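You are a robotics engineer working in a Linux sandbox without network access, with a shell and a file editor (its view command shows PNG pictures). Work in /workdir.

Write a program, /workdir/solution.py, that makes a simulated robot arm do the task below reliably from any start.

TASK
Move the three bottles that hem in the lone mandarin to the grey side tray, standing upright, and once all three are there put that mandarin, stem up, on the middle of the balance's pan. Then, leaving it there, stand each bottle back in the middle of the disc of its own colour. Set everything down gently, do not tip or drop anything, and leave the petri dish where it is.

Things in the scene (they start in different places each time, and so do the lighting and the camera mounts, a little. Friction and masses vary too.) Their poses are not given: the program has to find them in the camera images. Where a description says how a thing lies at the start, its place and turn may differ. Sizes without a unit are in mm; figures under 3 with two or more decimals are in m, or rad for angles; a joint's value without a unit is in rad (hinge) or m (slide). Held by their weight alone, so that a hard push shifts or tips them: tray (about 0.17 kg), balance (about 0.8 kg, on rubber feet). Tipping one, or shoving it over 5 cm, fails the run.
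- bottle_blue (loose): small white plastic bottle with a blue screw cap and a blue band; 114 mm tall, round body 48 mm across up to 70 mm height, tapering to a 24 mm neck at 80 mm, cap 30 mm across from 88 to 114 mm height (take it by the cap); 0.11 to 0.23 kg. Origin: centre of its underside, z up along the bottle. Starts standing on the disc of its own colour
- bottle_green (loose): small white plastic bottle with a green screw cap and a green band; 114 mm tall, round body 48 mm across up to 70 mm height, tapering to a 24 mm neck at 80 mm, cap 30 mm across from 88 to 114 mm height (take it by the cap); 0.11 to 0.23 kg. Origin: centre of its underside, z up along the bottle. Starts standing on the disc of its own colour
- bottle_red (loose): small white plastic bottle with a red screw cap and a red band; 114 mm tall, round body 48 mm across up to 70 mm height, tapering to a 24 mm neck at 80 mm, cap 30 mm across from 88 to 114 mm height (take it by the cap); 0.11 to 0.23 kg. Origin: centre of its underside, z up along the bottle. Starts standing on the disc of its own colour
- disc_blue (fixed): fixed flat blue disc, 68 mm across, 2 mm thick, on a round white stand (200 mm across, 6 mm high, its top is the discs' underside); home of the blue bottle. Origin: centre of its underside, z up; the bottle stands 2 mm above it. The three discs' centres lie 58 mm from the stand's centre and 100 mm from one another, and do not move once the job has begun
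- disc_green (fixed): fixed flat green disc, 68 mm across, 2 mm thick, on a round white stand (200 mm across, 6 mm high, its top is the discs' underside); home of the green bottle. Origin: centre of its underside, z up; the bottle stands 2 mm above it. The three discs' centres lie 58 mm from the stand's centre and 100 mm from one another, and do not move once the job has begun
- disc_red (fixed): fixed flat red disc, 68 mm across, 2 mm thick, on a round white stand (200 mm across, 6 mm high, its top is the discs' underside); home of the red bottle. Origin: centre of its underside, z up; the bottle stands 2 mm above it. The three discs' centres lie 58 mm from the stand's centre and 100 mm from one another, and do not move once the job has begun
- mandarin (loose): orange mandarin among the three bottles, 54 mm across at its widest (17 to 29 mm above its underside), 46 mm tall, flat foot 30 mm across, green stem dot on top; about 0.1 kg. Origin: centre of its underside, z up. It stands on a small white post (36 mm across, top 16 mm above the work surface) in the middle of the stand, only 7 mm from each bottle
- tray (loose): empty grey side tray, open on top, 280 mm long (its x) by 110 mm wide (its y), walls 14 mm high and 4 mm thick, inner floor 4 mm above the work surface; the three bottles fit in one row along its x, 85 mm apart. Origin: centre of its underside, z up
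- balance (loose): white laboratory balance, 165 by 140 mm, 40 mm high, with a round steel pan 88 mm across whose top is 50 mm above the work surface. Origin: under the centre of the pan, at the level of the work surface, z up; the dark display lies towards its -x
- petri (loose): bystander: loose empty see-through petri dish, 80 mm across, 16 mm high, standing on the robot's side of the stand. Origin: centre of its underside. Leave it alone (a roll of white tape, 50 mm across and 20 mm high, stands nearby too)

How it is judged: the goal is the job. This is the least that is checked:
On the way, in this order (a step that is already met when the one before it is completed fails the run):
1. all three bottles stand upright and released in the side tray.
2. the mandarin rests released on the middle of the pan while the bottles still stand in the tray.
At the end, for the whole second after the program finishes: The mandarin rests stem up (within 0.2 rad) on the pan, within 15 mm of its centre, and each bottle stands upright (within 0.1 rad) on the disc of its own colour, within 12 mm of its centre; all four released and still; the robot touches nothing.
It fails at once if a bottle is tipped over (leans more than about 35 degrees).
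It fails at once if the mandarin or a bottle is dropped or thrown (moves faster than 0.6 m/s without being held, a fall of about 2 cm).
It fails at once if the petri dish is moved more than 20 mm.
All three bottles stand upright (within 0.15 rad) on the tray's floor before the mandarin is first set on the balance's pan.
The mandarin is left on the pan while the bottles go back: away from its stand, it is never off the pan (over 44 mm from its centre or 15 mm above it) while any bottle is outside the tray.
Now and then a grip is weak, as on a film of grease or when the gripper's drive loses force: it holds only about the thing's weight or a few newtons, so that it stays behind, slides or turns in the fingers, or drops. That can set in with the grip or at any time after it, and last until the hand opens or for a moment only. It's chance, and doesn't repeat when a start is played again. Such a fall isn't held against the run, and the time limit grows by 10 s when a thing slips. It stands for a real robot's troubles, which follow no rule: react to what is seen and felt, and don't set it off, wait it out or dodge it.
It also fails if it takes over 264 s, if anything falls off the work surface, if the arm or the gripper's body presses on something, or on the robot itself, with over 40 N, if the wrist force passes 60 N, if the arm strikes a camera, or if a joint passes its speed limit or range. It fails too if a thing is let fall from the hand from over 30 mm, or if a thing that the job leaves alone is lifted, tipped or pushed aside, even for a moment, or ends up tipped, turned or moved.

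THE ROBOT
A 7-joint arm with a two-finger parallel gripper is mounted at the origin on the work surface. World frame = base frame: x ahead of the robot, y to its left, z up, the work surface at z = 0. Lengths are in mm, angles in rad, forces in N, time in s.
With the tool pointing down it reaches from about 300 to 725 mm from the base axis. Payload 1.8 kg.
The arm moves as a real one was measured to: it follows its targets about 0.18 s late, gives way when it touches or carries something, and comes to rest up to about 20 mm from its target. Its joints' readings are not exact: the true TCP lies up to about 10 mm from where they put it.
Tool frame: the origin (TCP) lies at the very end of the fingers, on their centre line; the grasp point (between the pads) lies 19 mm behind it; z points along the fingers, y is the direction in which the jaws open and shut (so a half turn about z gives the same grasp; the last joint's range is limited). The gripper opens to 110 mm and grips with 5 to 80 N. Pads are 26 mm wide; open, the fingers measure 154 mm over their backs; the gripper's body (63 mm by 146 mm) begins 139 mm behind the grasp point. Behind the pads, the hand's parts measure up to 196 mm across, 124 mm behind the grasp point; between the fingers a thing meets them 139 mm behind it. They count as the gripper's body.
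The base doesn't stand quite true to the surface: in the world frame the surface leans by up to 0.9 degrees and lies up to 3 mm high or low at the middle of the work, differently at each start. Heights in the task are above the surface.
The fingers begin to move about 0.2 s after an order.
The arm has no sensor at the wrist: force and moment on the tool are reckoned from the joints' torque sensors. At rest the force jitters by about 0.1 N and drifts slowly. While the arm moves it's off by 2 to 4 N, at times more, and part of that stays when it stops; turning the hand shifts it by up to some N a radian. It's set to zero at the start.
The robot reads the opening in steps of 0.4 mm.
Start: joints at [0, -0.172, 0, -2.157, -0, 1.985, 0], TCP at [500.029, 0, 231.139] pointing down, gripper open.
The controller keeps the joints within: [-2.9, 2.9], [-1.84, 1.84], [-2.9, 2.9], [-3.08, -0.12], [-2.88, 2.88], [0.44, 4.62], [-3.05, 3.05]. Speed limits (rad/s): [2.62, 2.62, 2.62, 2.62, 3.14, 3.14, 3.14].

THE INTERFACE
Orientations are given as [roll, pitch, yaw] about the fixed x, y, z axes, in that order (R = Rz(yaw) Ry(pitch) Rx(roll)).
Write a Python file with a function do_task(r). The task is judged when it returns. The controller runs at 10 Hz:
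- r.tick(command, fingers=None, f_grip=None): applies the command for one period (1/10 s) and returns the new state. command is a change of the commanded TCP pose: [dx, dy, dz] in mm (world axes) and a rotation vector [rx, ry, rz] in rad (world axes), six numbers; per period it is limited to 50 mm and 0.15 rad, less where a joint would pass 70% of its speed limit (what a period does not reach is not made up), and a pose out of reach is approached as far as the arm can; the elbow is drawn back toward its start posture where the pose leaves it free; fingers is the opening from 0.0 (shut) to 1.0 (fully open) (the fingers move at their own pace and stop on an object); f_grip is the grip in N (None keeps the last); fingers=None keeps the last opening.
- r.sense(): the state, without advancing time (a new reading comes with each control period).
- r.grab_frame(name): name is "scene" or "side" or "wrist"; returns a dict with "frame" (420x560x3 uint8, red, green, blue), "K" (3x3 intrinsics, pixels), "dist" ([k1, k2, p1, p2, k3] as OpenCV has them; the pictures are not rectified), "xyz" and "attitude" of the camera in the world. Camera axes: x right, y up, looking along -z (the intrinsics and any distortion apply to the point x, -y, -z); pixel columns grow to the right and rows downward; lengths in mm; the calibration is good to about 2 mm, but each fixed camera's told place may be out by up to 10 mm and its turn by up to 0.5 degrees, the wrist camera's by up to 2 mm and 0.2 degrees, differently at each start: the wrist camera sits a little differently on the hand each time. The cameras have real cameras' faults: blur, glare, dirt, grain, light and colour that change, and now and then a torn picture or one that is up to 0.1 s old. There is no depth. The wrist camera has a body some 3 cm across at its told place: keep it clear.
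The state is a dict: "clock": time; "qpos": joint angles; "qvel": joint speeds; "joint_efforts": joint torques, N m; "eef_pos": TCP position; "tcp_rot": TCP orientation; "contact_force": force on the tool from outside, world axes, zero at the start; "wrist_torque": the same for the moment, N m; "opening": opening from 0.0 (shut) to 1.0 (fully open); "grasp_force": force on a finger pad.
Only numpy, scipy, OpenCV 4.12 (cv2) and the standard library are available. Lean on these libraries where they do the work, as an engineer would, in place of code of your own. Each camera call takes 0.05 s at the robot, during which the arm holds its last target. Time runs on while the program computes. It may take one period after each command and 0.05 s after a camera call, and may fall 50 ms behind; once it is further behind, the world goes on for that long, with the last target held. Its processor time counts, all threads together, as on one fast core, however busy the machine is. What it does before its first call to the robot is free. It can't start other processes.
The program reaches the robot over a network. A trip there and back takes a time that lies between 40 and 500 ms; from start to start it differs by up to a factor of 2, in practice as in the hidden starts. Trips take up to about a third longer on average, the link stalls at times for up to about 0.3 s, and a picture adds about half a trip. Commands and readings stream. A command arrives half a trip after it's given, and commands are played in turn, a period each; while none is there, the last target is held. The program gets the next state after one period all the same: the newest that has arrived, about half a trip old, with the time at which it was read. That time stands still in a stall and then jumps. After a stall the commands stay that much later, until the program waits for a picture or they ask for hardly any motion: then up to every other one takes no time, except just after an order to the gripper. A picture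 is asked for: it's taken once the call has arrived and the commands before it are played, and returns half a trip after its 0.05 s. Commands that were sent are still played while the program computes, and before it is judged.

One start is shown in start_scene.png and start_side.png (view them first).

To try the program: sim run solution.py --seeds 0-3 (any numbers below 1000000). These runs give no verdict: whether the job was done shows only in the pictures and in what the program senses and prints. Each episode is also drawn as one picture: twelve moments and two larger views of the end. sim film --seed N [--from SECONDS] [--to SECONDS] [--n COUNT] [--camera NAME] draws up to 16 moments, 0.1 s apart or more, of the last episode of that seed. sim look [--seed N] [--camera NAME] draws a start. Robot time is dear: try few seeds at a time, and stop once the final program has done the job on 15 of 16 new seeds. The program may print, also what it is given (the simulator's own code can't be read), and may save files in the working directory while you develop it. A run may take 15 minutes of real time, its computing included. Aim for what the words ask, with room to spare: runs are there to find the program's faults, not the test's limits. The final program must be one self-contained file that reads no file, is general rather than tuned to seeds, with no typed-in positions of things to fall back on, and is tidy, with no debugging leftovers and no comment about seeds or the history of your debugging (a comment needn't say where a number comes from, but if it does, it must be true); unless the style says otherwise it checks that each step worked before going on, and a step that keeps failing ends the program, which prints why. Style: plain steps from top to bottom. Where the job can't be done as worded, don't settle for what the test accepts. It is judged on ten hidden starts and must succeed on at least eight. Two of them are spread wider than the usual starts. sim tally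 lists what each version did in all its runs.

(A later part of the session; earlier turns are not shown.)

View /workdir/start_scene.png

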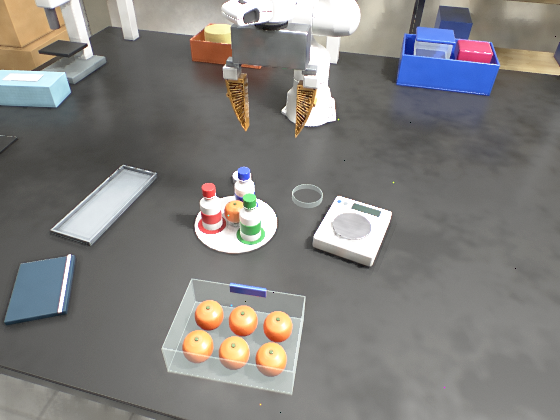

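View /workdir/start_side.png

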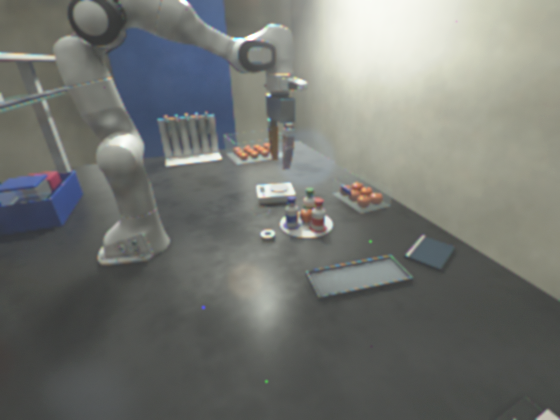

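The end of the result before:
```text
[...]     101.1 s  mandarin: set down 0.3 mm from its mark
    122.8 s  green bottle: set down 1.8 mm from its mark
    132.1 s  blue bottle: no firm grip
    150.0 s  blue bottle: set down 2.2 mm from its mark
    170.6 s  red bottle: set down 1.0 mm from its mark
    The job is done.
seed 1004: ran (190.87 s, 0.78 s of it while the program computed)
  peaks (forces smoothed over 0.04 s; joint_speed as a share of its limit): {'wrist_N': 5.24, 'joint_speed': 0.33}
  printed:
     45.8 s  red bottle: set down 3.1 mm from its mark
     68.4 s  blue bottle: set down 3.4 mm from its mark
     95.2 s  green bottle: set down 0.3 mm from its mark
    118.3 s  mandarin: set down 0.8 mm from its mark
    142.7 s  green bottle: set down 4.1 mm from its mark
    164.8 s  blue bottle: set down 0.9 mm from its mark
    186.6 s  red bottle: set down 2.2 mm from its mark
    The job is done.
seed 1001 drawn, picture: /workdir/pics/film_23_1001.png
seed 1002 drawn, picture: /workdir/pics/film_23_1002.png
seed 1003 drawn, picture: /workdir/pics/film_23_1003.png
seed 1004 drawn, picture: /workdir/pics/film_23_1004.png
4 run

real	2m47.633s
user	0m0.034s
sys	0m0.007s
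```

```bash
cd /workdir && ls pics | tail -20; sim tally; grep -n STAND_TOP solution.py; wc -l solution.py; python3 -c "
import cv2,numpy as np
ims=[cv2.imread(f'pics/film_23_{s}.png') for s in range(1001,1005)]
print([i.shape for i in ims])
cv2.imwrite('m.png',np.vstack([i[675:] for i in ims]))"
```

View /workdir/m.png

```bash
cd /workdir && head -c 29000 solution.py
```

```bash
cd /workdir && tail -c +29001 solution.py
```

```text
look_42.png
look_43.png
look_44.png
look_45.png
look_46.png
look_47.png
look_48.png
look_49.png
look_5.png
look_50.png
look_51.png
look_52.png
look_53.png
look_6.png
look_7.png
look_8.png
look_9.png
part_0_17.png
part_1_10.png
part_2_23.png
version 1, probe.py: 2 runs, on seeds 0-1; peak wrist force 1 N, highest fall 0 mm, largest shift of a thing to be left alone 0 mm
version 2, probe2.py: 3 runs, on seeds 8,24,27; peak wrist force 1 N, highest fall 0 mm, largest shift of a thing to be left alone 0 mm
version 3, dev.py: 1 runs, on seeds 2; peak wrist force 8 N, highest fall 0 mm, largest shift of a thing to be left alone 0 mm
version 4, dev.py: 3 runs, on seeds 0,8,24; peak wrist force 6 N, highest fall 0 mm, largest shift of a thing to be left alone 0 mm
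version 5, dev_inj.py: 3 runs, on seeds 10,17,23; peak wrist force 14 N, highest fall 42 mm, largest shift of a thing to be left alone 5 mm
version 6, dev_inj.py: 1 runs, on seeds 12; peak wrist force 6 N, highest fall 0 mm, largest shift of a thing to be left alone 0 mm
version 7, dev.py: 3 runs, on seeds 17,19,25; peak wrist force 7 N, highest fall 0 mm, largest shift of a thing to be left alone 0 mm
version 8, dev.py: 3 runs, on seeds 19,30-31; peak wrist force 12 N, highest fall 0 mm, largest shift of a thing to be left alone 0 mm
version 9, solution.py as it stands: 4 runs, on seeds 1001-1004; peak wrist force 6 N, highest fall 0 mm, largest shift of a thing to be left alone 0 mm
402:STAND_TOP, DISC_TOP, POST_TOP, TRAY_FLOOR, PAN_TOP = 6.0, 8.0, 16.0, 4.0, 50.0
864 solution.py
[(1125, 1200, 3), (1125, 1200, 3), (1125, 1200, 3), (1125, 1200, 3)]
```

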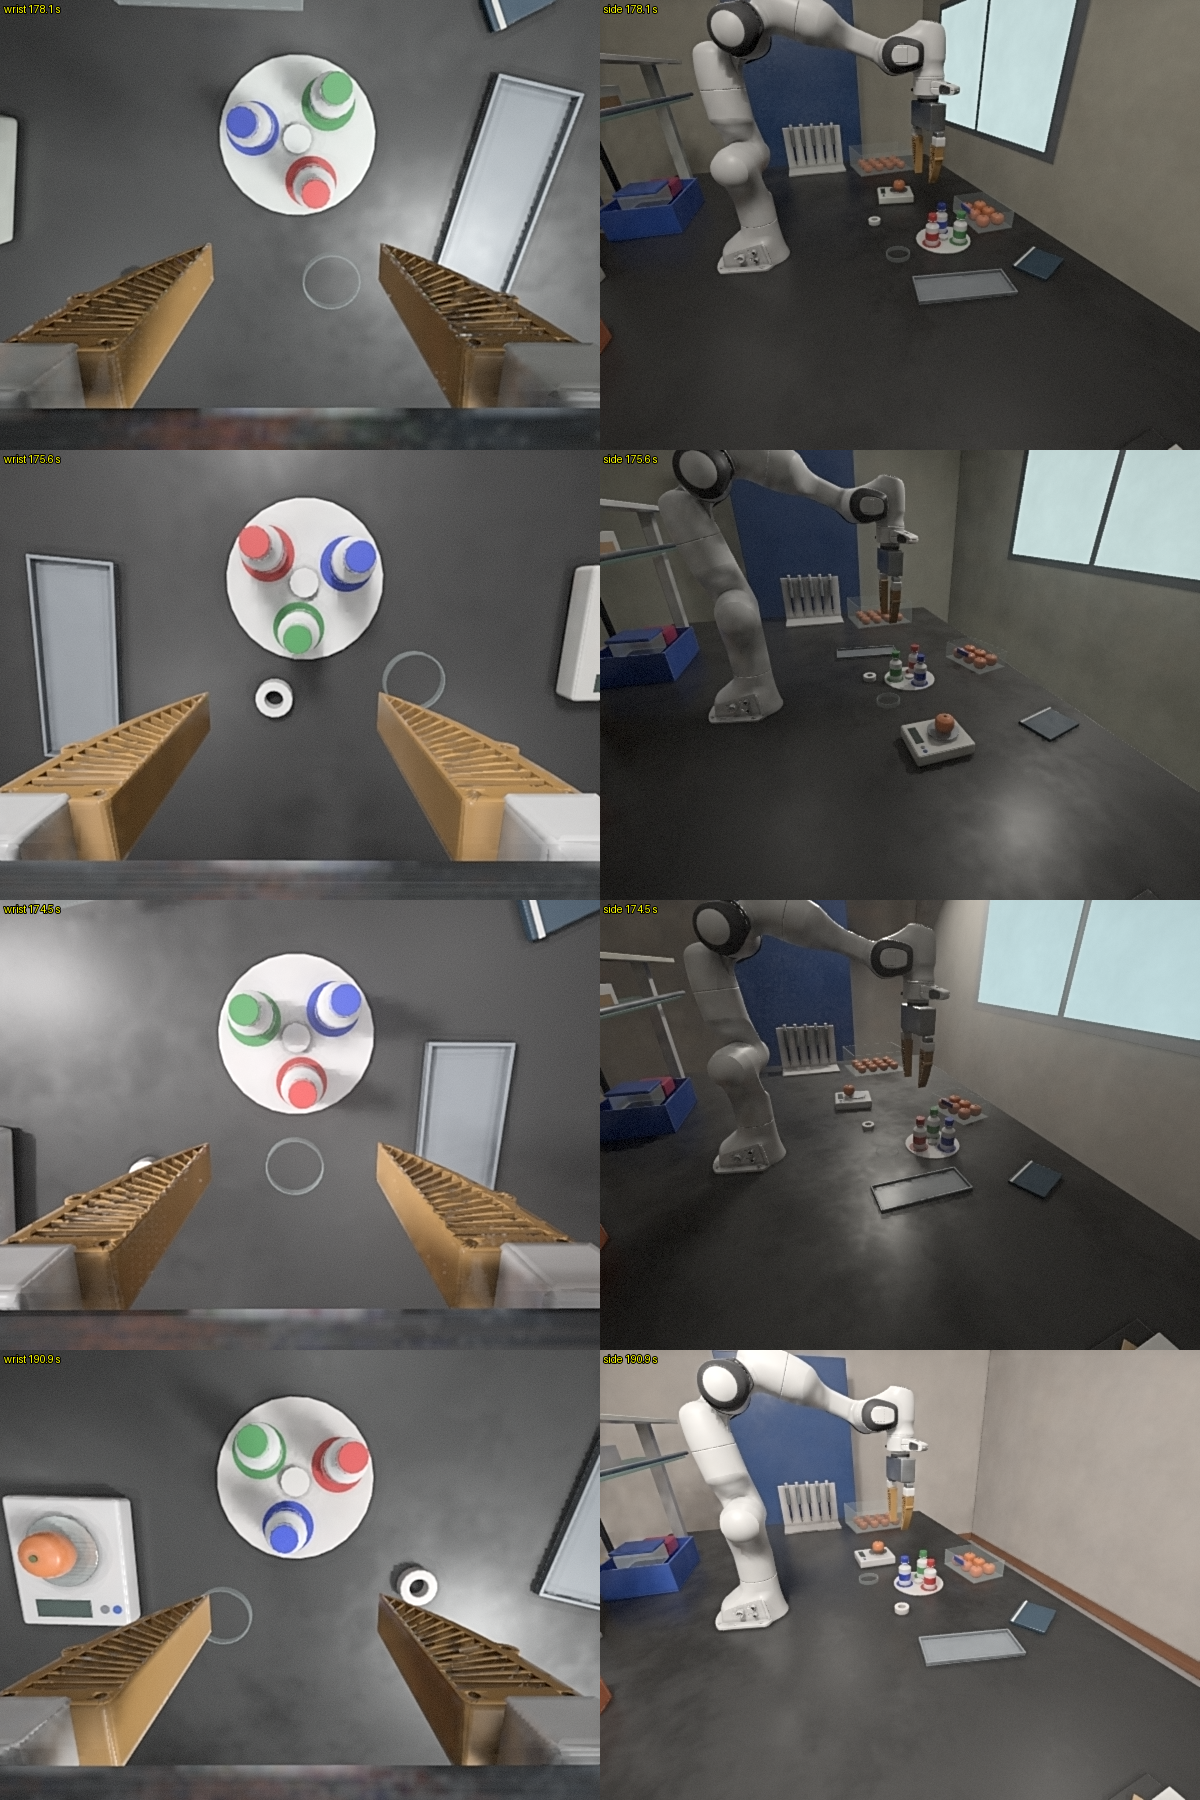

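```text
"""Bottles to the tray, mandarin to the balance, bottles back to their discs.

Lengths are in mm, angles in rad, forces in N.  A pose is [x, y, z, yaw] of a
thing's origin, in the frame that the arm's joint readings give.  Each thing is
measured with the wrist camera from just above it, so the readings' error is
nearly the same when it is seen and when it is handled.
"""
from collections import deque, namedtuple
from functools import cached_property

import cv2
import numpy as np
from scipy import fft
from scipy.ndimage import gaussian_filter1d
from scipy.optimize import least_squares
from scipy.sparse import coo_matrix
from scipy.sparse.csgraph import dijkstra
from scipy.spatial.transform import Rotation

cv2.setNumThreads(1)

COLOURS = ("red", "green", "blue")
UP = np.array([0.0, 0.0, 1.0])


class Failed(Exception):
    """A step that did not work, however often it was tried."""


# ------------------------------------------------------------------ shapes

# Edge points of a thing in its own frame (one set for each of several heights;
# the camera sees whichever lies outermost), their outward normals, the picture
# channel they show in, and how: "light" or "dark" inside, "any", or a "line".
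Outline = namedtuple("Outline", "points normals channel look")


def ring(profile, channel="grey", look="light", count=48):
    """Outline of a round thing, from its (radius, height) pairs."""
    angle = np.linspace(0, 2 * np.pi, count, endpoint=False)
    normals = np.c_[np.cos(angle), np.sin(angle), np.zeros(count)]
    points = np.array([radius * normals + z * UP for radius, z in profile])
    return Outline(points, normals, channel, look)


def rectangle(x0, x1, y0, y1, z, look):
    corners = np.array([[x0, y0, z], [x1, y0, z], [x1, y1, z], [x0, y1, z]], float)
    points, normals = [], []
    for a, b in zip(corners, np.roll(corners, -1, axis=0)):
        length = np.linalg.norm(b - a)
        for t in np.arange(6, length - 5, 4) / length:
            points.append(a + t * (b - a))
            normals.append(np.cross(b - a, UP) / length)
    return Outline(np.array([points]), np.array(normals), "grey", look)


STAND = [ring([(99.6, 0), (99.6, 6)], count=120)]
TRAY = [rectangle(-138, 138, -53, 53, 14, "line")]
BALANCE = [rectangle(-100.5, 64.5, -70, 70, 36, "light"),    # body
           rectangle(-90, -66, -23, 47, 40, "dark"),         # display
           ring([(44, 50)], look="any")]                     # pan
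PETRI = [ring([(40, 16)], look="line")]
TAPE = [ring([(25, 20)]), ring([(12, 20)], look="dark", count=24)]
CAP = {c: [ring([(14.8, 114)], c)] for c in COLOURS}
DISC = {c: [ring([(34, 2)], c)] for c in COLOURS}
FINGERTIPS = [Outline(      # of the open hand, in the tool frame: ends and rear edges
    np.array([[(x, 55 * side, 0) for x in np.linspace(-10, 10, 16)]
              + [(-13, 55 * side, z) for z in np.linspace(-45, -6, 16)]], float),
    np.array([(0, -side, 0)] * 16 + [(-0.6, -0.8 * side, 0)] * 16), "orange", "light")
    for side in (-1, 1)]
MANDARIN = [ring([(25.8, 17), (25.8, 29), (23, 37)], "orange")]


def to_world(pose, points):
    return points @ Rotation.from_rotvec(pose[3] * UP).as_matrix().T + pose[:3]


def distance(a, b):
    """Distance in the horizontal plane."""
    return np.linalg.norm(np.asarray(a)[..., :2] - np.asarray(b)[..., :2], axis=-1)


# ------------------------------------------------------------------ vision

# The part of the wrist picture that the open hand covers (pixels).
HAND_IN_PICTURE = np.array([[0, 302], [58, 262], [196, 216], [203, 264], [116, 372],
                            [431, 372], [344, 264], [351, 216], [489, 262], [559, 310],
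                            [559, 419], [0, 419]])


class Grid:
    """Square cells on a horizontal plane: columns run along x, rows along y."""

    def __init__(self, centre, half, cell):
        self.cell = cell
        self.corner = np.asarray(centre[:2], float) - half
        self.size = tuple(int(n) for n in np.ones(2) * half * 2 / cell + 1)
        self.xy = self.corner + cell * np.dstack(np.meshgrid(*map(np.arange, self.size)))

    def best(self, score):
        index = np.unravel_index(np.argmax(score), score.shape)
        return self.xy[index], float(score[index])


class View:
    """One picture, undistorted and white-balanced, with its camera."""

    def __init__(self, shot, wrist=True):
        self.K, self.xyz = np.asarray(shot["K"]), np.asarray(shot["xyz"])
        self.axes = Rotation.from_euler("xyz", shot["attitude"]).as_matrix() * [1, -1, -1]
        frame = cv2.undistort(shot["frame"], self.K, np.asarray(shot["dist"]))
        self.clear = np.zeros(frame.shape[:2], np.float32)
        self.clear[5:-5, 5:-5] = 1
        if wrist:
            cv2.fillPoly(self.clear, [HAND_IN_PICTURE], 0)
        self.rgb = cv2.GaussianBlur(frame.astype(np.float32), (0, 0), 0.7)

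    @cached_property
    def channels(self):
        """Brightness, and how strongly each pixel shows each colour."""
        tint = np.median(self.rgb[::4, ::4][self.clear[::4, ::4] > 0], axis=0) + 1
        r, g, b = cv2.split(self.rgb * (tint.mean() / tint).astype(np.float32))
        colours = {"red": r - g - 1.5 * np.maximum(g - b, 0),
                   "green": 1.5 * (g - np.maximum(r, b)),
                   "blue": b - np.maximum(r, g),
                   "orange": np.minimum(r - b, 3 * (g - b))}
        return {"grey": self.rgb.mean(axis=2),
                "stem": cv2.morphologyEx(r, cv2.MORPH_BLACKHAT, np.ones((21, 21))),
                **{name: np.maximum(c, 0) for name, c in colours.items()}}

    def project(self, points):
        p = (points - self.xyz) @ self.axes @ self.K.T
        return p[..., :2] / p[..., 2:]

    def sample(self, image, pixels):
        return cv2.remap(image, pixels.astype(np.float32), None, cv2.INTER_LINEAR)

    def from_above(self, channel, grid, z):
        """The channel as it lies on the plane at height z, and where that is seen."""
        pixels = self.project(np.dstack([grid.xy, np.full(grid.xy.shape[:2], z)]))
        return self.sample(self.channels[channel], pixels), self.sample(self.clear, pixels)


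def search_shape(views, shape, grid, z, yaws=(0.0,), allowed=True):
    """The pose on the grid at which the shape's edges best match the pictures'.

    An edge's direction is held as a complex number of twice its angle, so that
    light-on-dark and dark-on-light count alike.
    """
    points = np.vstack([o.points[-1] for o in shape])
    normals = np.vstack([o.normals for o in shape])
    margin = int(distance(points, (0, 0)).max() / grid.cell) + 2
    size = [fft.next_fast_len(n + margin) for n in grid.xy.shape[:2]]
    spectra = []
    for view in views:
        grey, clear = view.from_above("grey", grid, z + points[0, 2])
        slope = (cv2.Sobel(grey, -1, 1, 0) + 1j * cv2.Sobel(grey, -1, 0, 1)) / 8
        edges = cv2.erode(clear, np.ones((3, 3))) * slope ** 2 / (np.abs(slope) ** 2 + 36)
        spectra.append(fft.fft2(edges, size))
    slack = np.ones((5, 5))     # the pictures disagree by a few cells
    best = (-np.inf, None)
    for yaw in yaws:
        cells = np.rint(to_world([0, 0, 0, yaw], points) / grid.cell).astype(int)
        template = np.zeros(size, np.complex64)
        np.add.at(template, (cells[:, 1], cells[:, 0]),
                  ((normals[:, 0] + 1j * normals[:, 1]) * np.exp(1j * yaw)) ** 2)
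        template = fft.fft2(template).conj()
        total = 0
        for spectrum in spectra:
            match = fft.ifft2(spectrum * template).real[:grid.size[1], :grid.size[0]].copy()
            total = total + cv2.dilate(match, slack) + 0.3 * match
        xy, score = grid.best(total * allowed)
        if score > best[0]:
            best = (score, np.r_[xy, z, yaw])
    return best[1]


def search_spot(view, channel, radius, grid, z, allowed=True):
    """Centre and strength of the best round spot of a colour at height z."""
    half = int(1.45 * radius / grid.cell) + 1
    r = grid.cell * np.hypot(*np.mgrid[-half:half + 1, -half:half + 1])
    inside, around = r < 0.95 * radius, (r > 1.1 * radius) & (r < 1.45 * radius)
    kernel = inside / inside.sum() - around / around.sum()
    colour, clear = view.from_above(channel, grid, z)
    return grid.best(cv2.filter2D(np.minimum(colour, 70) * clear, -1, kernel) * allowed)


def find_edges(view, outline, pose, reach):
    """Pair the outline's points with the picture's edges within reach pixels."""
    layers = view.project(to_world(pose, outline.points))
    across = view.project(to_world(pose, outline.points[-1] + outline.normals)) - layers[-1]
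    across /= np.linalg.norm(across, axis=1, keepdims=True)
    outermost = np.argmax((layers * across).sum(axis=2), axis=0), np.arange(len(across))
    steps = np.arange(-reach - 3, reach + 3.1, 0.5)
    pixels = layers[outermost][:, None] + steps[:, None] * across[:, None]
    p = view.sample(view.channels[outline.channel], pixels)
    if outline.look == "line":
        response = np.minimum(p[:, 6:-6] - p[:, :-12], p[:, 6:-6] - p[:, 12:])
    else:
        fall = p[:, 4:-8] - p[:, 8:-4]
        response = {"light": fall, "dark": -fall, "any": np.abs(fall)}[outline.look]
    offsets = steps[6:-6]
    peak = np.argmax(response * (1 - 0.4 * (offsets / reach) ** 2), axis=1)
    strength = response[np.arange(len(peak)), peak]
    weight = (np.maximum(response - 0.6 * strength[:, None], 0) + 1e-6) \
        * (np.abs(offsets - offsets[peak, None]) <= 2)
    shift = (weight * offsets).sum(axis=1) / weight.sum(axis=1)
    ok = (strength > 8) & (view.sample(view.clear, pixels).min(axis=1) > 0.5)
    found = layers[outermost] + shift[:, None] * across
    return outline.points[outermost][ok], found[ok], across[ok]


def fit_shape(view, shape, pose, free="xy", reach=7):
    """Refine a pose on the picture's edges.  Returns it and the share of them that match.

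    free names what may change: x, y, z and t for the turn.
    """
    pose = np.array(pose, float)
    index = ["xyzt".index(letter) for letter in free]

    def residuals(values):
        pose[index] = values
        return ((view.project(to_world(pose, points)) - found) * across).sum(axis=1)

    for pixels in (reach, 4, 2.5):
        edges = [find_edges(view, outline, pose, pixels) for outline in shape]
        points, found, across = map(np.vstack, zip(*edges))
        if len(points) < 10:
            return pose, 0.0
        errors = residuals(least_squares(residuals, pose[index], loss="cauchy", x_scale="jac",
                                         f_scale=pixels / 4, max_nfev=15).x)
    return pose, (np.abs(errors) < 1.5).sum() / sum(len(o.normals) for o in shape)


# ------------------------------------------------------------------ arm

PERIOD = 0.1
FULL_OPENING = 110.0
CAMERA_AHEAD = 75.0     # of the TCP, along x; the hand keeps its start orientation

# The arm's links: length, offset and twist (modified Denavit-Hartenberg).
LINKS = [(0, 333, 0), (0, 0, -90), (0, 316, 90), (82.5, 0, 90),
         (-82.5, 384, -90), (0, 0, 90), (88, 0, 90)]
FLANGE, TCP = 107.0, 348.3      # along the last joint's axis
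JOINTS = [0, 1, 3, 4, 5, 6]     # the third one only swings the elbow and is left out

# The arm behaves as springs that pull its joints against dry friction (SI units).
# The friction is made up for in the three joints that move in the arm's own plane.
# Sideways, feedback does the work.
JOINT_STIFFNESS = np.array([40, 30, 25, 35, 25, 10])
FLANGE_STIFFNESS = np.array([500, 500, 500, 15, 15, 15])
FRICTION = np.array([0, 1.3, 1.13, 0, 0.82, 0])
TORQUE_BIAS = np.array([0, 0.25, -0.69, 0, -0.24, 0])
HAND_SAG = 3.37                 # weight that the controller does not make up for
TRIM_LIMIT = np.array([6, 6, 0, 0.02, 0.02, 0])


def jacobians(angles):
    """Jacobians of the TCP (in mm) and of the flange (in m)."""
    frame, origins, axes = np.eye(4), [], []
    for (length, offset, twist), angle in zip(LINKS, angles):
        c, s = np.cos(angle), np.sin(angle)
        ct, st = np.cos(np.radians(twist)), np.sin(np.radians(twist))
        frame = frame @ [[c, -s, 0, length], [s * ct, c * ct, -st, -offset * st],
                         [s * st, c * st, ct, offset * ct], [0, 0, 0, 1]]
        origins.append(frame[:3, 3])
        axes.append(frame[:3, 2])
    return [np.hstack([scale * np.cross(axes, origins[-1] + reach * axes[-1] - origins),
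                       axes])[JOINTS].T for reach, scale in ((TCP, 1), (FLANGE, 1e-3))]


def sample_path(corners, speed):
    """One point for each period along a polyline, with a soft start and stop."""
    corners = np.asarray(corners, float)
    along = np.r_[0, np.cumsum(np.linalg.norm(np.diff(corners, axis=0), axis=1))]
    pace = np.convolve(np.ones(int(along[-1] / speed / PERIOD) + 1),
                       np.hanning(4 + int(speed / 40))[1:-1])
    stops = np.cumsum(pace) / pace.sum() * along[-1]
    return np.column_stack([np.interp(stops, along, axis) for axis in corners.T])


class Arm:
    """Moves the TCP, always pointing down, and makes up for the joints' friction."""

    def __init__(self, r):
        self.r = r
        self.state = r.sense()
        self.goal = self.position.copy()
        self.sent = np.r_[self.goal, 0, 0, 0]
        self.drag = np.zeros(6)     # which way each joint is being pulled, -1 to 1
        self.load = 0.0             # weight in the hand
        self.trims = deque([np.zeros(6)] * 8, maxlen=8)     # feedback, over the loop's delay
        self.goals = deque([self.goal] * 12, maxlen=12)
        self.states = deque([self.state], maxlen=40)
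        self.mount_error = np.zeros(3)

    @property
    def position(self):
        return np.asarray(self.state["eef_pos"], float)

    @property
    def opening(self):
        return self.state["opening"] * FULL_OPENING

    def error(self):
        """How far the TCP is beside its recent path, and how far it is tilted."""
        goals = np.array(self.goals)
        nearest = goals[np.argmin(np.linalg.norm(goals - self.position, axis=1))]
        tilt = Rotation.from_euler("xyz", self.state["tcp_rot"]) * Rotation.from_euler("x", np.pi)
        return np.r_[self.position - nearest, tilt.as_rotvec()] * [1, 1, 0, 1, 1, 0]

    def step(self, goal=None, steer=False, opening=None, grip=None):
        """One period.  With steer, the measured error is worked off as well."""
        goal = self.goal if goal is None else goal
        tcp, flange = jacobians(self.state["qpos"])
        wanted = np.r_[goal - self.goal, 0, 0, 0]
        trim = self.trims[-1] * np.exp(-distance(goal, self.goal) / 50)
        if steer:
            error = self.error()
            wanted -= 0.3 * error
            still_to_act = trim - self.trims[0]
            trim = np.clip(trim - 0.15 * (error + still_to_act), -TRIM_LIMIT, TRIM_LIMIT)
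        self.drag = np.clip(self.drag + np.linalg.solve(tcp, wanted) / 0.001, -1, 1)
        torque = FRICTION * self.drag + TORQUE_BIAS + flange[2] * (HAND_SAG + self.load)
        stiffness = flange.T * FLANGE_STIFFNESS @ flange + np.diag(JOINT_STIFFNESS)
        target = np.r_[goal, 0, 0, 0] + trim + tcp @ np.linalg.solve(stiffness, torque)
        self.state = self.r.tick(list(target - self.sent), f_grip=grip,
                                 fingers=None if opening is None else opening / FULL_OPENING)
        self.goal, self.sent = goal, target
        self.goals.append(goal)
        self.trims.append(trim)
        self.states.append(self.state)

    def move(self, corners, speed, steer=False, opening=None, until=lambda: False):
        """Follow a polyline.  Returns False if until() cut the move short."""
        for goal in sample_path([self.goal, *corners], speed):
            self.step(goal, steer, opening)
            if until():
                return False
        return True

    def wait(self, seconds, until=lambda: False, steer=False):
        """Hold the goal for so long, or until the condition is met, which is returned."""
        for _ in range(round(seconds / PERIOD)):
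            self.step(steer=steer)
            if until():
                return True
        return False

    def recent(self, key, seconds):
        """A reading's values over the last seconds of the robot's own clock."""
        since = self.state["clock"] - seconds
        first = max([i for i, s in enumerate(self.states) if s["clock"] <= since], default=0)
        return np.array([s[key] for s in list(self.states)[first:]])

    def steady(self, key, seconds, tolerance):
        return np.ptp(self.recent(key, seconds), axis=0).max() < tolerance

    def relax(self):
        """Stop pressing: stay at the height that the hand has come to."""
        self.goal = np.r_[self.goal[:2], self.position[2]]
        self.drag = np.zeros(6)

    def travel(self, target, clear_height):
        """Take the empty hand to a target, no lower than clear_height on the way."""
        height = max(clear_height, min(self.goal[2], target[2]))
        if np.linalg.norm(self.goal - target) < 8:
            self.step(opening=FULL_OPENING)
            return
        if distance(self.goal, target) < 15:
            self.move([target], 150, opening=FULL_OPENING)
            return
        if self.goal[2] < height - 5:
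            self.move([np.r_[self.goal[:2], height]], 150)
        self.move([np.r_[target[:2], max(height, target[2])], target], 300, opening=FULL_OPENING)

    def look(self, settle=0.6):
        """A wrist picture, taken once the goal has been held for the settling time."""
        periods = round(settle / PERIOD)
        while np.ptp(np.array(self.goals)[-periods - 1:], axis=0).any():
            self.step()
        shot = self.r.grab_frame("wrist")
        self.state = self.r.sense()
        return View({**shot, "xyz": shot["xyz"] - self.mount_error})

    def calibrate_camera(self):
        """Find how the wrist camera sits, from where it sees the open fingertips."""
        turn = Rotation.from_euler("xyz", self.state["tcp_rot"]).as_matrix()
        tips = [o._replace(points=o.points @ turn.T, normals=o.normals @ turn.T)
                for o in FINGERTIPS]
        for _ in range(3):
            view = View(self.r.grab_frame("wrist"), wrist=False)
            pose, match = fit_shape(view, tips, np.r_[self.position, 0])
            if match > 0.4 and distance(pose, self.position) < 4:
                self.mount_error = pose[:3] - self.position
                return
        print("The fingertips are not clear in the picture: using the camera's told place.")


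# ------------------------------------------------------------------ scene

STAND_TOP, DISC_TOP, POST_TOP, TRAY_FLOOR, PAN_TOP = 6.0, 8.0, 16.0, 4.0, 50.0
TRAVEL_HEIGHT = 155.0   # of the TCP over the surface: above the bottles' caps


class Thing:
    """Something to be moved, and where its underside was last known to be."""

    def __init__(self, name, position):
        self.name, self.position = name, np.array(position[:3], float)
        self.is_bottle = name in COLOURS
        self.view = None        # the last close picture of it
        if self.is_bottle:
            self.label, self.shape, self.channel = name + " bottle", CAP[name], name
            self.radius, self.height, self.width = 24, 114, 30    # width: where it is gripped
            self.spot_height = 114      # where its round patch of colour is seen
            self.tcp_height = 85        # of the fingertips over its underside, when held
            self.jaws, self.grip, self.weight, self.carry_height = 62, 30, 1.7, 48
        else:
            self.label, self.shape, self.channel = name, MANDARIN, "orange"
            self.radius, self.height, self.width = 27, 46, 54
            self.spot_height = 27
            self.tcp_height = 9
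            self.jaws, self.grip, self.weight, self.carry_height = 84, 20, 1.0, 42


class Scene:
    """What has been found so far."""

    def __init__(self):
        self.stand = self.tray = self.balance = None    # poses
        self.bottles, self.mandarin = [], None
        self.low_things = []    # centre and radius of what can be carried over
        self.tall_things = []   # and of what cannot

    def surface(self, xy):
        """Height of the work surface, between the places where it was measured."""
        known = np.array([self.stand, self.tray, self.balance])
        return np.average(known[:, 2], weights=1 / (distance(known, xy) + 1) ** 3)

    def within(self, pose, xy):
        """A place in the frame of the tray or the balance."""
        return to_world([0, 0, 0, -pose[3]], np.r_[xy[:2] - pose[:2], 0])[:2]

    def support(self, xy):
        """Height of whatever a thing standing at xy stands on."""
        on_balance = self.within(self.balance, xy)
        if distance(xy, self.stand) < 15:
            return self.stand[2] + POST_TOP
        if distance(xy, self.stand) < 100:
            return self.stand[2] + DISC_TOP
        if np.all(np.abs(self.within(self.tray, xy)) < (140, 55)):
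            return self.tray[2] + TRAY_FLOOR
        if np.all(np.abs(on_balance + (18, 0)) < (82, 70)):
            return self.balance[2] + (PAN_TOP if distance(xy, self.balance) < 44 else 40)
        return self.surface(xy)

    def route(self, thing, start, end):
        """A way on the plane round the tall things and, where it can, the low ones."""
        grid = Grid((start[:2] + end[:2]) / 2, np.abs(end - start)[:2] / 2 + 150, 6)
        tall = self.tall_things + [(t.position, t.radius)
                                   for t in [*self.bottles, self.mandarin] if t is not thing]
        if distance(end, self.balance) > 44 and distance(start, self.balance) > 110:
            tall += [(to_world(self.balance, np.array([x, y, 0])), 42)
                     for x in (-66, -18, 30) for y in (-35, 35)]
        cost = 1.0 + np.maximum(np.abs(distance(grid.xy, (0, 0)) - 530) - 210, 0)
        for things, weight in ((tall, 40), (self.low_things, 4)):
            for centre, radius in things:
                gap = distance(grid.xy, centre) - radius - thing.radius
                cost += weight * np.clip(1 - gap / 35, 0, 2) ** 3
        cells = np.arange(cost.size).reshape(cost.shape)
        a = cells[2:-2, 2:-2].ravel()
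        hops = [(0, 1), (1, 0), (1, 1), (1, -1), (1, 2), (2, 1), (1, -2), (2, -1)]
        b = np.concatenate([a + row * cost.shape[1] + column for row, column in hops])
        a = np.tile(a, len(hops))
        xy, cost = grid.xy.reshape(-1, 2), cost.ravel()
        graph = coo_matrix((distance(xy[a], xy[b]) * (cost[a] + cost[b]), (a, b)), (cost.size,) * 2)
        first, last = (int(np.argmin(distance(xy, p))) for p in (start, end))
        towards_end = dijkstra(graph, False, last, return_predecessors=True)[1]
        way = [first]
        while way[-1] != last:
            way.append(towards_end[way[-1]])
        padded = np.vstack([[start[:2]] * 4, xy[way[1:-1]], [end[:2]] * 4])
        return gaussian_filter1d(padded, 1.0, axis=0, mode="nearest")


def survey(arm, scene):
    """Find the stand, the tray, the balance and the bystanders, roughly."""
    overview = View(arm.r.grab_frame("scene"), wrist=False)
    views = []
    for y in (190, -190):
        arm.travel(np.array([490.0, y, 400]), 0)
        views.append(arm.look())
    both = views + [overview]
    grid = Grid((550, 0), np.array([400, 660]), 5)
    free = np.abs(distance(grid.xy, (0, 0)) - 540) < 260

    colourful = 1.0
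    for colour in COLOURS:
        amount = sum(np.multiply(*v.from_above(colour, grid, 40)) for v in both)
        colourful = colourful * np.clip(cv2.blur(amount, (45, 45)), 0.3, 1)
    scene.stand = search_shape(both, STAND, grid, 0, allowed=free * colourful)
    free &= distance(grid.xy, scene.stand) > 130
    scene.tray = search_shape(both, TRAY, grid, 0, np.radians(range(-90, 90, 3)), free)
    free &= distance(grid.xy, scene.tray) > 90
    scene.balance = search_shape(both, BALANCE, grid, 0, np.radians(range(-180, 180, 6)), free)
    free &= distance(grid.xy, scene.balance) > 100
    free &= grid.xy[..., 0] < scene.stand[0]
    tape = search_shape(views, TAPE, grid, 0, allowed=free)
    petri = search_shape(views, PETRI, grid, 0, allowed=free & (distance(grid.xy, tape) > 60))
    scene.low_things = [(tape, 25), (petri, 40)]

    # The other mandarins mark their see-through box, which reaches well beyond them.
    free = (distance(grid.xy, scene.stand) > 140) & (distance(grid.xy, (0, 0)) > 400)
    for _ in range(8):
        xy, strength = search_spot(overview, "orange", 27, grid, 30, free)
        if strength > 25:
            scene.tall_things.append((xy, 60))
        free &= distance(grid.xy, xy) > 45


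def look_down_on(arm, place, height):
    """A picture from straight above a place, with the TCP at the given height."""
    arm.travel(np.r_[place[:2] + (10 - CAMERA_AHEAD, 0), height], TRAVEL_HEIGHT)
    return arm.look()


def measure(arm, name, shape, rough, height, ahead=0):
    """The pose of the stand, tray or balance, once two close pictures agree on it.

    They are taken with the TCP at height, and the camera so far ahead of the thing.
    """
    turns = shape is not STAND
    yaws = rough[3] + np.radians(np.arange(-7.5, 8, 1.5)) if turns else (0.0,)
    grid = Grid(rough, 200, 2.5)
    poses = []
    for aside in ((0, 0), (0, 0), (-30, 40), (-30, -40)):
        view = look_down_on(arm, rough[:2] + aside + (ahead, 0), height)
        start = search_shape([view], shape, grid, rough[2], yaws, distance(grid.xy, rough) < 45)
        fits = [fit_shape(view, shape, start + (0, 0, dz, 0), "xyzt" if turns else "xyz")
                for dz in (-8, 0, 8, 16)]
        pose, match = max(fits, key=lambda fit: fit[1])
        if match > 0.45 and abs(pose[2]) < 25:
            for earlier in poses:
                if distance(pose, earlier) < 3 and abs(pose[2] - earlier[2]) < 4:
                    return (pose + earlier) / 2
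            poses.append(pose)
    raise Failed(f"could not make out the {name}")


def find_bottles(arm, scene):
    """The caps stand evenly round the stand's centre, so the two clearest give the third."""
    grid = Grid(scene.stand, 110, 1.5)
    height = scene.stand[2] + DISC_TOP
    circle = np.abs(distance(grid.xy, scene.stand) - 58) < 8
    for aside in ((0, 0), (-30, 40), (-30, -40)):
        view = look_down_on(arm, scene.stand[:2] + aside, 200)
        spots = {c: search_spot(view, c, 15, grid, height + 114, circle) for c in COLOURS}
        best, second, weakest = sorted(COLOURS, key=lambda c: -spots[c][1])
        places = {best: spots[best][0], second: spots[second][0]}
        places[weakest] = 3 * scene.stand[:2] - places[best] - places[second]
        if spots[second][1] > 10 and abs(distance(places[best], places[second]) - 100) < 10:
            return [Thing(colour, np.r_[xy, height]) for colour, xy in places.items()]
    raise Failed("could not make out the bottles on the stand")


def tray_slots(scene):
    """Three places in a row, farthest from the stand first; closed up if reach is short."""
    centre = scene.tray[:3] + TRAY_FLOOR * UP
    along = to_world(scene.tray, np.array([1.0, 0, 0])) - scene.tray[:3]
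    along *= np.copysign(1, along @ centre)
    squeeze = np.clip(distance(centre + 85 * along, (0, 0)) - 720, 0, 45)
    slots = [centre + x * along for x in np.linspace(-85 - squeeze / 4, 85 - squeeze, 3)]
    return sorted(slots, key=lambda slot: -distance(slot, scene.stand))


# ------------------------------------------------------------------ handling

HOVER = 35.0            # of the fingertips over a thing's top, for a close look


def spot_stem(view, position):
    """Where the stem of a mandarin standing at position is, and whether it shows clearly."""
    grid = Grid(position, 35, 0.5)
    xy, strength = search_spot(view, "stem", 4, grid, position[2] + 46,
                               distance(grid.xy, position) < 20)
    return xy, strength > 15


def spot(view, thing, within):
    """Where the picture shows the thing upright, near its last known place, or None."""
    grid = Grid(thing.position, within + 45, 1)
    xy, strength = search_spot(view, thing.channel, thing.width / 2, grid,
                               thing.position[2] + thing.spot_height,
                               distance(grid.xy, thing.position) < within)
    pose, match = fit_shape(view, thing.shape, np.r_[xy, thing.position[2], 0], reach=5)
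    if strength < 10 or match < 0.55:
        return None
    if thing.is_bottle:
        return pose[:2]
    stem, clear = spot_stem(view, pose[:3])     # it marks the centre better than the rim does
    return stem if clear and distance(stem, pose) < 7 else None


def see(arm, scene, thing, within, asides):
    """Look at the thing from just above, until it is seen where it is expected.

    If it does not show, as under glare or dirt, the next of the side steps is tried.
    """
    for aside in asides:
        for _ in range(3):
            arm.travel(thing.position + aside + (thing.height + HOVER) * UP,
```

```text
           scene.surface(thing.position) + TRAVEL_HEIGHT - 10)
            thing.view = arm.look()
            xy = spot(thing.view, thing, within)
            if xy is None:
                break
            expected, thing.position = thing.position, np.r_[xy, scene.support(xy)]
            if np.linalg.norm(thing.position - expected) < 6:
                return True
    return False


def find(arm, scene, thing, slipped=False):
    """See the thing where it was left, or else search round there from higher up."""
    asides = [(0, 0, 0), (-25, 0, 15), (-10, 25, 15)]
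    within, first_tries = (50, asides[:1]) if slipped else (20, asides)
    if see(arm, scene, thing, within, first_tries):
        return
    last = thing.position
    for height in (260, 400):
        view = look_down_on(arm, last, height)
        grid = Grid(last, height, 2)
        allowed = np.abs(distance(grid.xy, (0, 0)) - 520) < 250
        for centre, radius in scene.tall_things:
            allowed &= distance(grid.xy, centre) > radius - 15
        xy, strength = search_spot(view, thing.channel, thing.width / 2, grid,
                                   scene.surface(last) + thing.spot_height, allowed)
        thing.position = np.r_[xy, scene.support(xy)]
        if strength > 10 and see(arm, scene, thing, 30, asides):
            return
    raise Failed(f"the {thing.label} is not to be seen standing upright anywhere near")


def middle_of_disc(bottle):
    """The middle of the disc under a bottle that has just been seen at its start.

    It starts there, so its own place serves, unless the disc's rim is seen more
    than a few mm off: that much the lean of the surface and the camera explain.
    """
    pose, match = fit_shape(bottle.view, DISC[bottle.name],
                            np.r_[bottle.position - 2 * UP, 0], reach=6)
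    off = distance(pose, bottle.position)
    if match < 0.45 or off < 4:
        return bottle.position
    return bottle.position + (1 - 4 / off) * (pose[:3] - bottle.position) * (1, 1, 0)


def holding(arm, thing):
    return thing.width - 9 < arm.opening < thing.width + 4


def let_go(arm, thing):
    """Open the jaws and lift the hand clear."""
    arm.load = 0.0
    arm.step(opening=thing.jaws)
    if not arm.wait(3, lambda: arm.opening > thing.width + 6):
        raise Failed("the gripper does not open")
    arm.move([arm.goal + (thing.height + HOVER - thing.tcp_height) * UP], 100)


def firm(arm, thing):
    return holding(arm, thing) and arm.state["grasp_force"] > 0.8 * thing.grip


def grasp(arm, thing):
    """Go down round the thing and grip it.  Returns its offset from the TCP, or None."""
    target = thing.position + thing.tcp_height * UP
    above = np.r_[target[:2], thing.position[2] + thing.height + HOVER - 15]
    free_force = arm.state["contact_force"][2]
    if arm.move([above, target], 45, steer=True, opening=thing.jaws,
                until=lambda: arm.state["contact_force"][2] - free_force > 8):
        arm.wait(2, lambda: np.linalg.norm(arm.position - target) < 1.5, steer=True)
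    if np.linalg.norm(arm.position - target) > 5:
        arm.relax()
        return None
    for opening in np.arange(thing.jaws, thing.width - 8, -7):
        arm.step(opening=opening, grip=thing.grip)
    arm.step(opening=0)
    arm.wait(2, lambda: arm.opening < thing.width and arm.steady("opening", 0.15, 0.005))
    if not firm(arm, thing):
        return None
    return (thing.position - arm.position) * (1, 0, 1)      # the jaws centre it along y


def seat(arm, thing, offset, settle):
    """The pixel at which the wrist camera sees the held thing's cap or stem."""
    view = arm.look(settle)
    position = arm.position + offset
    top = position[2] + thing.height
    if thing.is_bottle:
        grid = Grid(position, 40, 0.5)
        xy, _ = search_spot(view, thing.channel, 14, grid, top, distance(grid.xy, position) < 15)
    else:
        xy, _ = spot_stem(view, position)
    return view.project(np.r_[xy, top])


def lift(arm, scene, thing, offset):
    """Lift the thing straight up, and see that it sits in the fingers as it did."""
    before = seat(arm, thing, offset, settle=0)
    start = arm.goal + offset
    top = np.r_[start[:2], max(scene.surface(start) + thing.carry_height, start[2] + 22)]
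    away = (start - scene.mandarin.position) * (1, 1, 0)
    beside_mandarin = thing.is_bottle and np.linalg.norm(away) < 70
    away *= 7 / np.linalg.norm(away) if beside_mandarin else 0
    arm.load = thing.weight
    arm.move(np.array([start + 5 * UP, start + 18 * UP + away, top + away]) - offset, 35,
             until=lambda: not holding(arm, thing))
    after = seat(arm, thing, offset, settle=0.4)
    return firm(arm, thing) and np.linalg.norm(after - before) < 4


def carry(arm, scene, thing, offset, place):
    """Bring the lifted thing over a place, low down in case it slips.  False if it does."""
    start = arm.goal + offset
    way = scene.route(thing, start, place)
    heights = np.array([scene.surface(xy) for xy in way]) + thing.carry_height
    for end in (start, place + 22 * UP):
        heights = np.maximum(heights, end[2] - 0.6 * np.maximum(distance(way, end) - 125, 0))
    return arm.move(np.c_[way, heights] - offset, 120, until=lambda: not holding(arm, thing))


def set_down(arm, thing, offset, place):
    """Lower the thing until it is felt to stand.  False if it is lost or finds no ground.

    It may have slid down in the fingers, so the touch may come early.
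    """
    target = place - offset
    arm.wait(1.2, lambda: distance(arm.position, target) < 8)
    free_forces = list(arm.recent("contact_force", 0.5)[:, 2])

    def push():
        return arm.recent("contact_force", 0.1)[:, 2].min() - np.median(free_forces)

    def touched():
        if push() < 2.2:
            free_forces.append(arm.state["contact_force"][2])
        early = arm.position[2] - target[2] > 4
        return push() > (3 if early else 2.2) or not holding(arm, thing)

    def blocked():
        return arm.position[2] - arm.goal[2] > 3 and arm.steady("eef_pos", 0.5, 0.7)

    for depth, speed in ((-9, 35), (8, 10), (16, 10), (24, 10)):
        low = target - depth * UP
        while arm.goal[2] > low[2] + 0.1:
            felt = not arm.move([low], speed, steer=True, until=touched)
            if not felt and depth > 0:
                felt = arm.wait(0.8, touched)
            if not holding(arm, thing):
                return False
            as_expected = felt and arm.position[2] - target[2] < 4
            if as_expected or ((felt or depth > 0) and arm.wait(1.2, blocked)):
                arm.relax()
                return True
            if felt:    # a false alarm: the force reading has shifted
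                free_forces = list(arm.recent("contact_force", 0.5)[:, 2])
    return False


def pick_and_place(arm, scene, thing, place):
    """One try.  Returns what went wrong, or None; the hand is still to be opened."""
    offset = grasp(arm, thing)
    if offset is None:
        return "no firm grip"
    if not lift(arm, scene, thing, offset):
        if holding(arm, thing):
            set_down(arm, thing, offset, np.r_[(arm.goal + offset)[:2], thing.position[2]])
        return "it slipped while being lifted"
    if not (carry(arm, scene, thing, offset, place) and set_down(arm, thing, offset, place)):
        thing.position = np.r_[arm.position[:2], scene.support(arm.position)]
        return "it slipped on the way"
    return None


def transfer(arm, scene, thing, place, tolerance):
    """Move a thing that has just been seen to a place, and see that it stands there."""
    aim = place
    for _ in range(4):
        trouble = pick_and_place(arm, scene, thing, aim)
        let_go(arm, thing)
        if trouble:
            report(arm, thing, trouble)
            find(arm, scene, thing, slipped=True)
            continue
        thing.position = place
        find(arm, scene, thing)
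        miss = distance(thing.position, place)
        report(arm, thing, f"set down {miss:.1f} mm from its mark")
        if miss < tolerance:
            return
        aim = place + np.clip((place - thing.position) / 2, -4, 4) * (1, 1, 0)
    raise Failed(f"the {thing.label} could not be brought to its place in four tries")


def check_bottles(arm, scene, places, tolerance):
    """See that all the bottles still stand at their places; put right any that does not."""
    middle = np.mean(list(places.values()), axis=0)
    view = look_down_on(arm, middle - (15, 0, 0), middle[2] + 240)
    for bottle, place in places.items():
        xy = spot(view, bottle, within=15)
        if xy is None or distance(xy, bottle.position) > 10:
            find(arm, scene, bottle)
            if distance(bottle.position, place) > tolerance:
                transfer(arm, scene, bottle, place, tolerance)


def report(arm, thing, text):
    print(f"{arm.state['clock']:5.1f} s  {thing.label}: {text}")


# ------------------------------------------------------------------ the job

SLOT_TOLERANCE, MIDDLE_TOLERANCE = 12.0, 7.0


def run(arm):
    scene = Scene()

    # 1. Find everything, then measure it from close by.
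    arm.calibrate_camera()
    survey(arm, scene)
    scene.balance = measure(arm, "balance", BALANCE, scene.balance, height=165, ahead=50)
    scene.tray = measure(arm, "tray", TRAY, scene.tray, height=240)
    scene.stand = measure(arm, "stand", STAND, scene.stand, height=200)
    scene.bottles = sorted(find_bottles(arm, scene), key=lambda b: distance(b.position, scene.tray))
    scene.mandarin = Thing("mandarin", scene.stand[:3] + POST_TOP * UP)

    # 2. The bottles to the tray: the nearest one first, to the farthest slot.
    slots, discs = dict(zip(scene.bottles, tray_slots(scene))), {}
    for bottle in scene.bottles:
        find(arm, scene, bottle)
        discs[bottle] = middle_of_disc(bottle)
        transfer(arm, scene, bottle, slots[bottle], SLOT_TOLERANCE)
    check_bottles(arm, scene, slots, SLOT_TOLERANCE)

    # 3. The mandarin to the middle of the pan.
    find(arm, scene, scene.mandarin)
    transfer(arm, scene, scene.mandarin, scene.balance[:3] + PAN_TOP * UP, MIDDLE_TOLERANCE)

    # 4. Each bottle back to the middle of its disc.
    for bottle in reversed(scene.bottles):
        find(arm, scene, bottle)
        transfer(arm, scene, bottle, discs[bottle], MIDDLE_TOLERANCE)
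    check_bottles(arm, scene, discs, MIDDLE_TOLERANCE)


def do_task(r):
    try:
        run(Arm(r))
        print("The job is done.")
    except Failed as reason:
        print(f"Stopped: {reason}.")
```

```bash
cd /workdir && sim run solution.py --seeds 1005-1008 2>&1 | tee log_1005.txt
```

```text
seed 1005: ran (163.45 s, 0.33 s of it while the program computed)
  peaks (forces smoothed over 0.04 s; joint_speed as a share of its limit): {'wrist_N': 3.62, 'joint_speed': 0.38}
  printed:
     40.4 s  green bottle: set down 2.8 mm from its mark
     60.2 s  red bottle: set down 2.7 mm from its mark
     81.0 s  blue bottle: set down 0.5 mm from its mark
    100.7 s  mandarin: set down 0.8 mm from its mark
    121.1 s  blue bottle: set down 2.3 mm from its mark
    140.4 s  red bottle: set down 1.7 mm from its mark
    159.5 s  green bottle: set down 1.9 mm from its mark
    The job is done.
seed 1006: ran (181.52 s, 0.34 s of it while the program computed)
  peaks (forces smoothed over 0.04 s; joint_speed as a share of its limit): {'wrist_N': 6.87, 'joint_speed': 0.31}
  printed:
     44.3 s  blue bottle: set down 2.6 mm from its mark
     65.9 s  green bottle: set down 0.9 mm from its mark
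     88.4 s  red bottle: set down 3.4 mm from its mark
    110.3 s  mandarin: set down 3.2 mm from its mark
    133.5 s  red bottle: set down 3.1 mm from its mark
    155.7 s  green bottle: set down 1.2 mm from its mark
    177.5 s  blue bottle: set down 1.8 mm from its mark
    The job is done.
seed 1007: ran (201.87 s, 0.46 s of it while the program computed)
  peaks (forces smoothed over 0.04 s; joint_speed as a share of its limit): {'wrist_N': 4.13, 'joint_speed': 0.26}
  printed:
     35.3 s  green bottle: it slipped while being lifted
     55.8 s  green bottle: set down 1.1 mm from its mark
     75.8 s  blue bottle: set down 1.4 mm from its mark
     99.7 s  red bottle: set down 3.5 mm from its mark
    124.4 s  mandarin: set down 0.6 mm from its mark
    147.2 s  red bottle: set down 0.8 mm from its mark
    157.8 s  blue bottle: no firm grip
    176.9 s  blue bottle: set down 1.5 mm from its mark
    197.4 s  green bottle: set down 1.0 mm from its mark
    The job is done.
seed 1008: ran (184.92 s, 0.29 s of it while the program computed)
  peaks (forces smoothed over 0.04 s; joint_speed as a share of its limit): {'wrist_N': 5.1, 'joint_speed': 0.35}
  printed:
     44.0 s  blue bottle: set down 1.7 mm from its mark
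     66.2 s  green bottle: set down 0.9 mm from its mark
     90.0 s  red bottle: set down 1.1 mm from its mark
    113.3 s  mandarin: set down 2.2 mm from its mark
    136.6 s  red bottle: set down 1.2 mm from its mark
    158.7 s  green bottle: set down 0.5 mm from its mark
    180.6 s  blue bottle: set down 1.4 mm from its mark
    The job is done.
seed 1005 drawn, picture: /workdir/pics/film_27_1005.png
seed 1006 drawn, picture: /workdir/pics/film_27_1006.png
seed 1007 drawn, picture: /workdir/pics/film_27_1007.png
seed 1008 drawn, picture: /workdir/pics/film_27_1008.png
4 run
```

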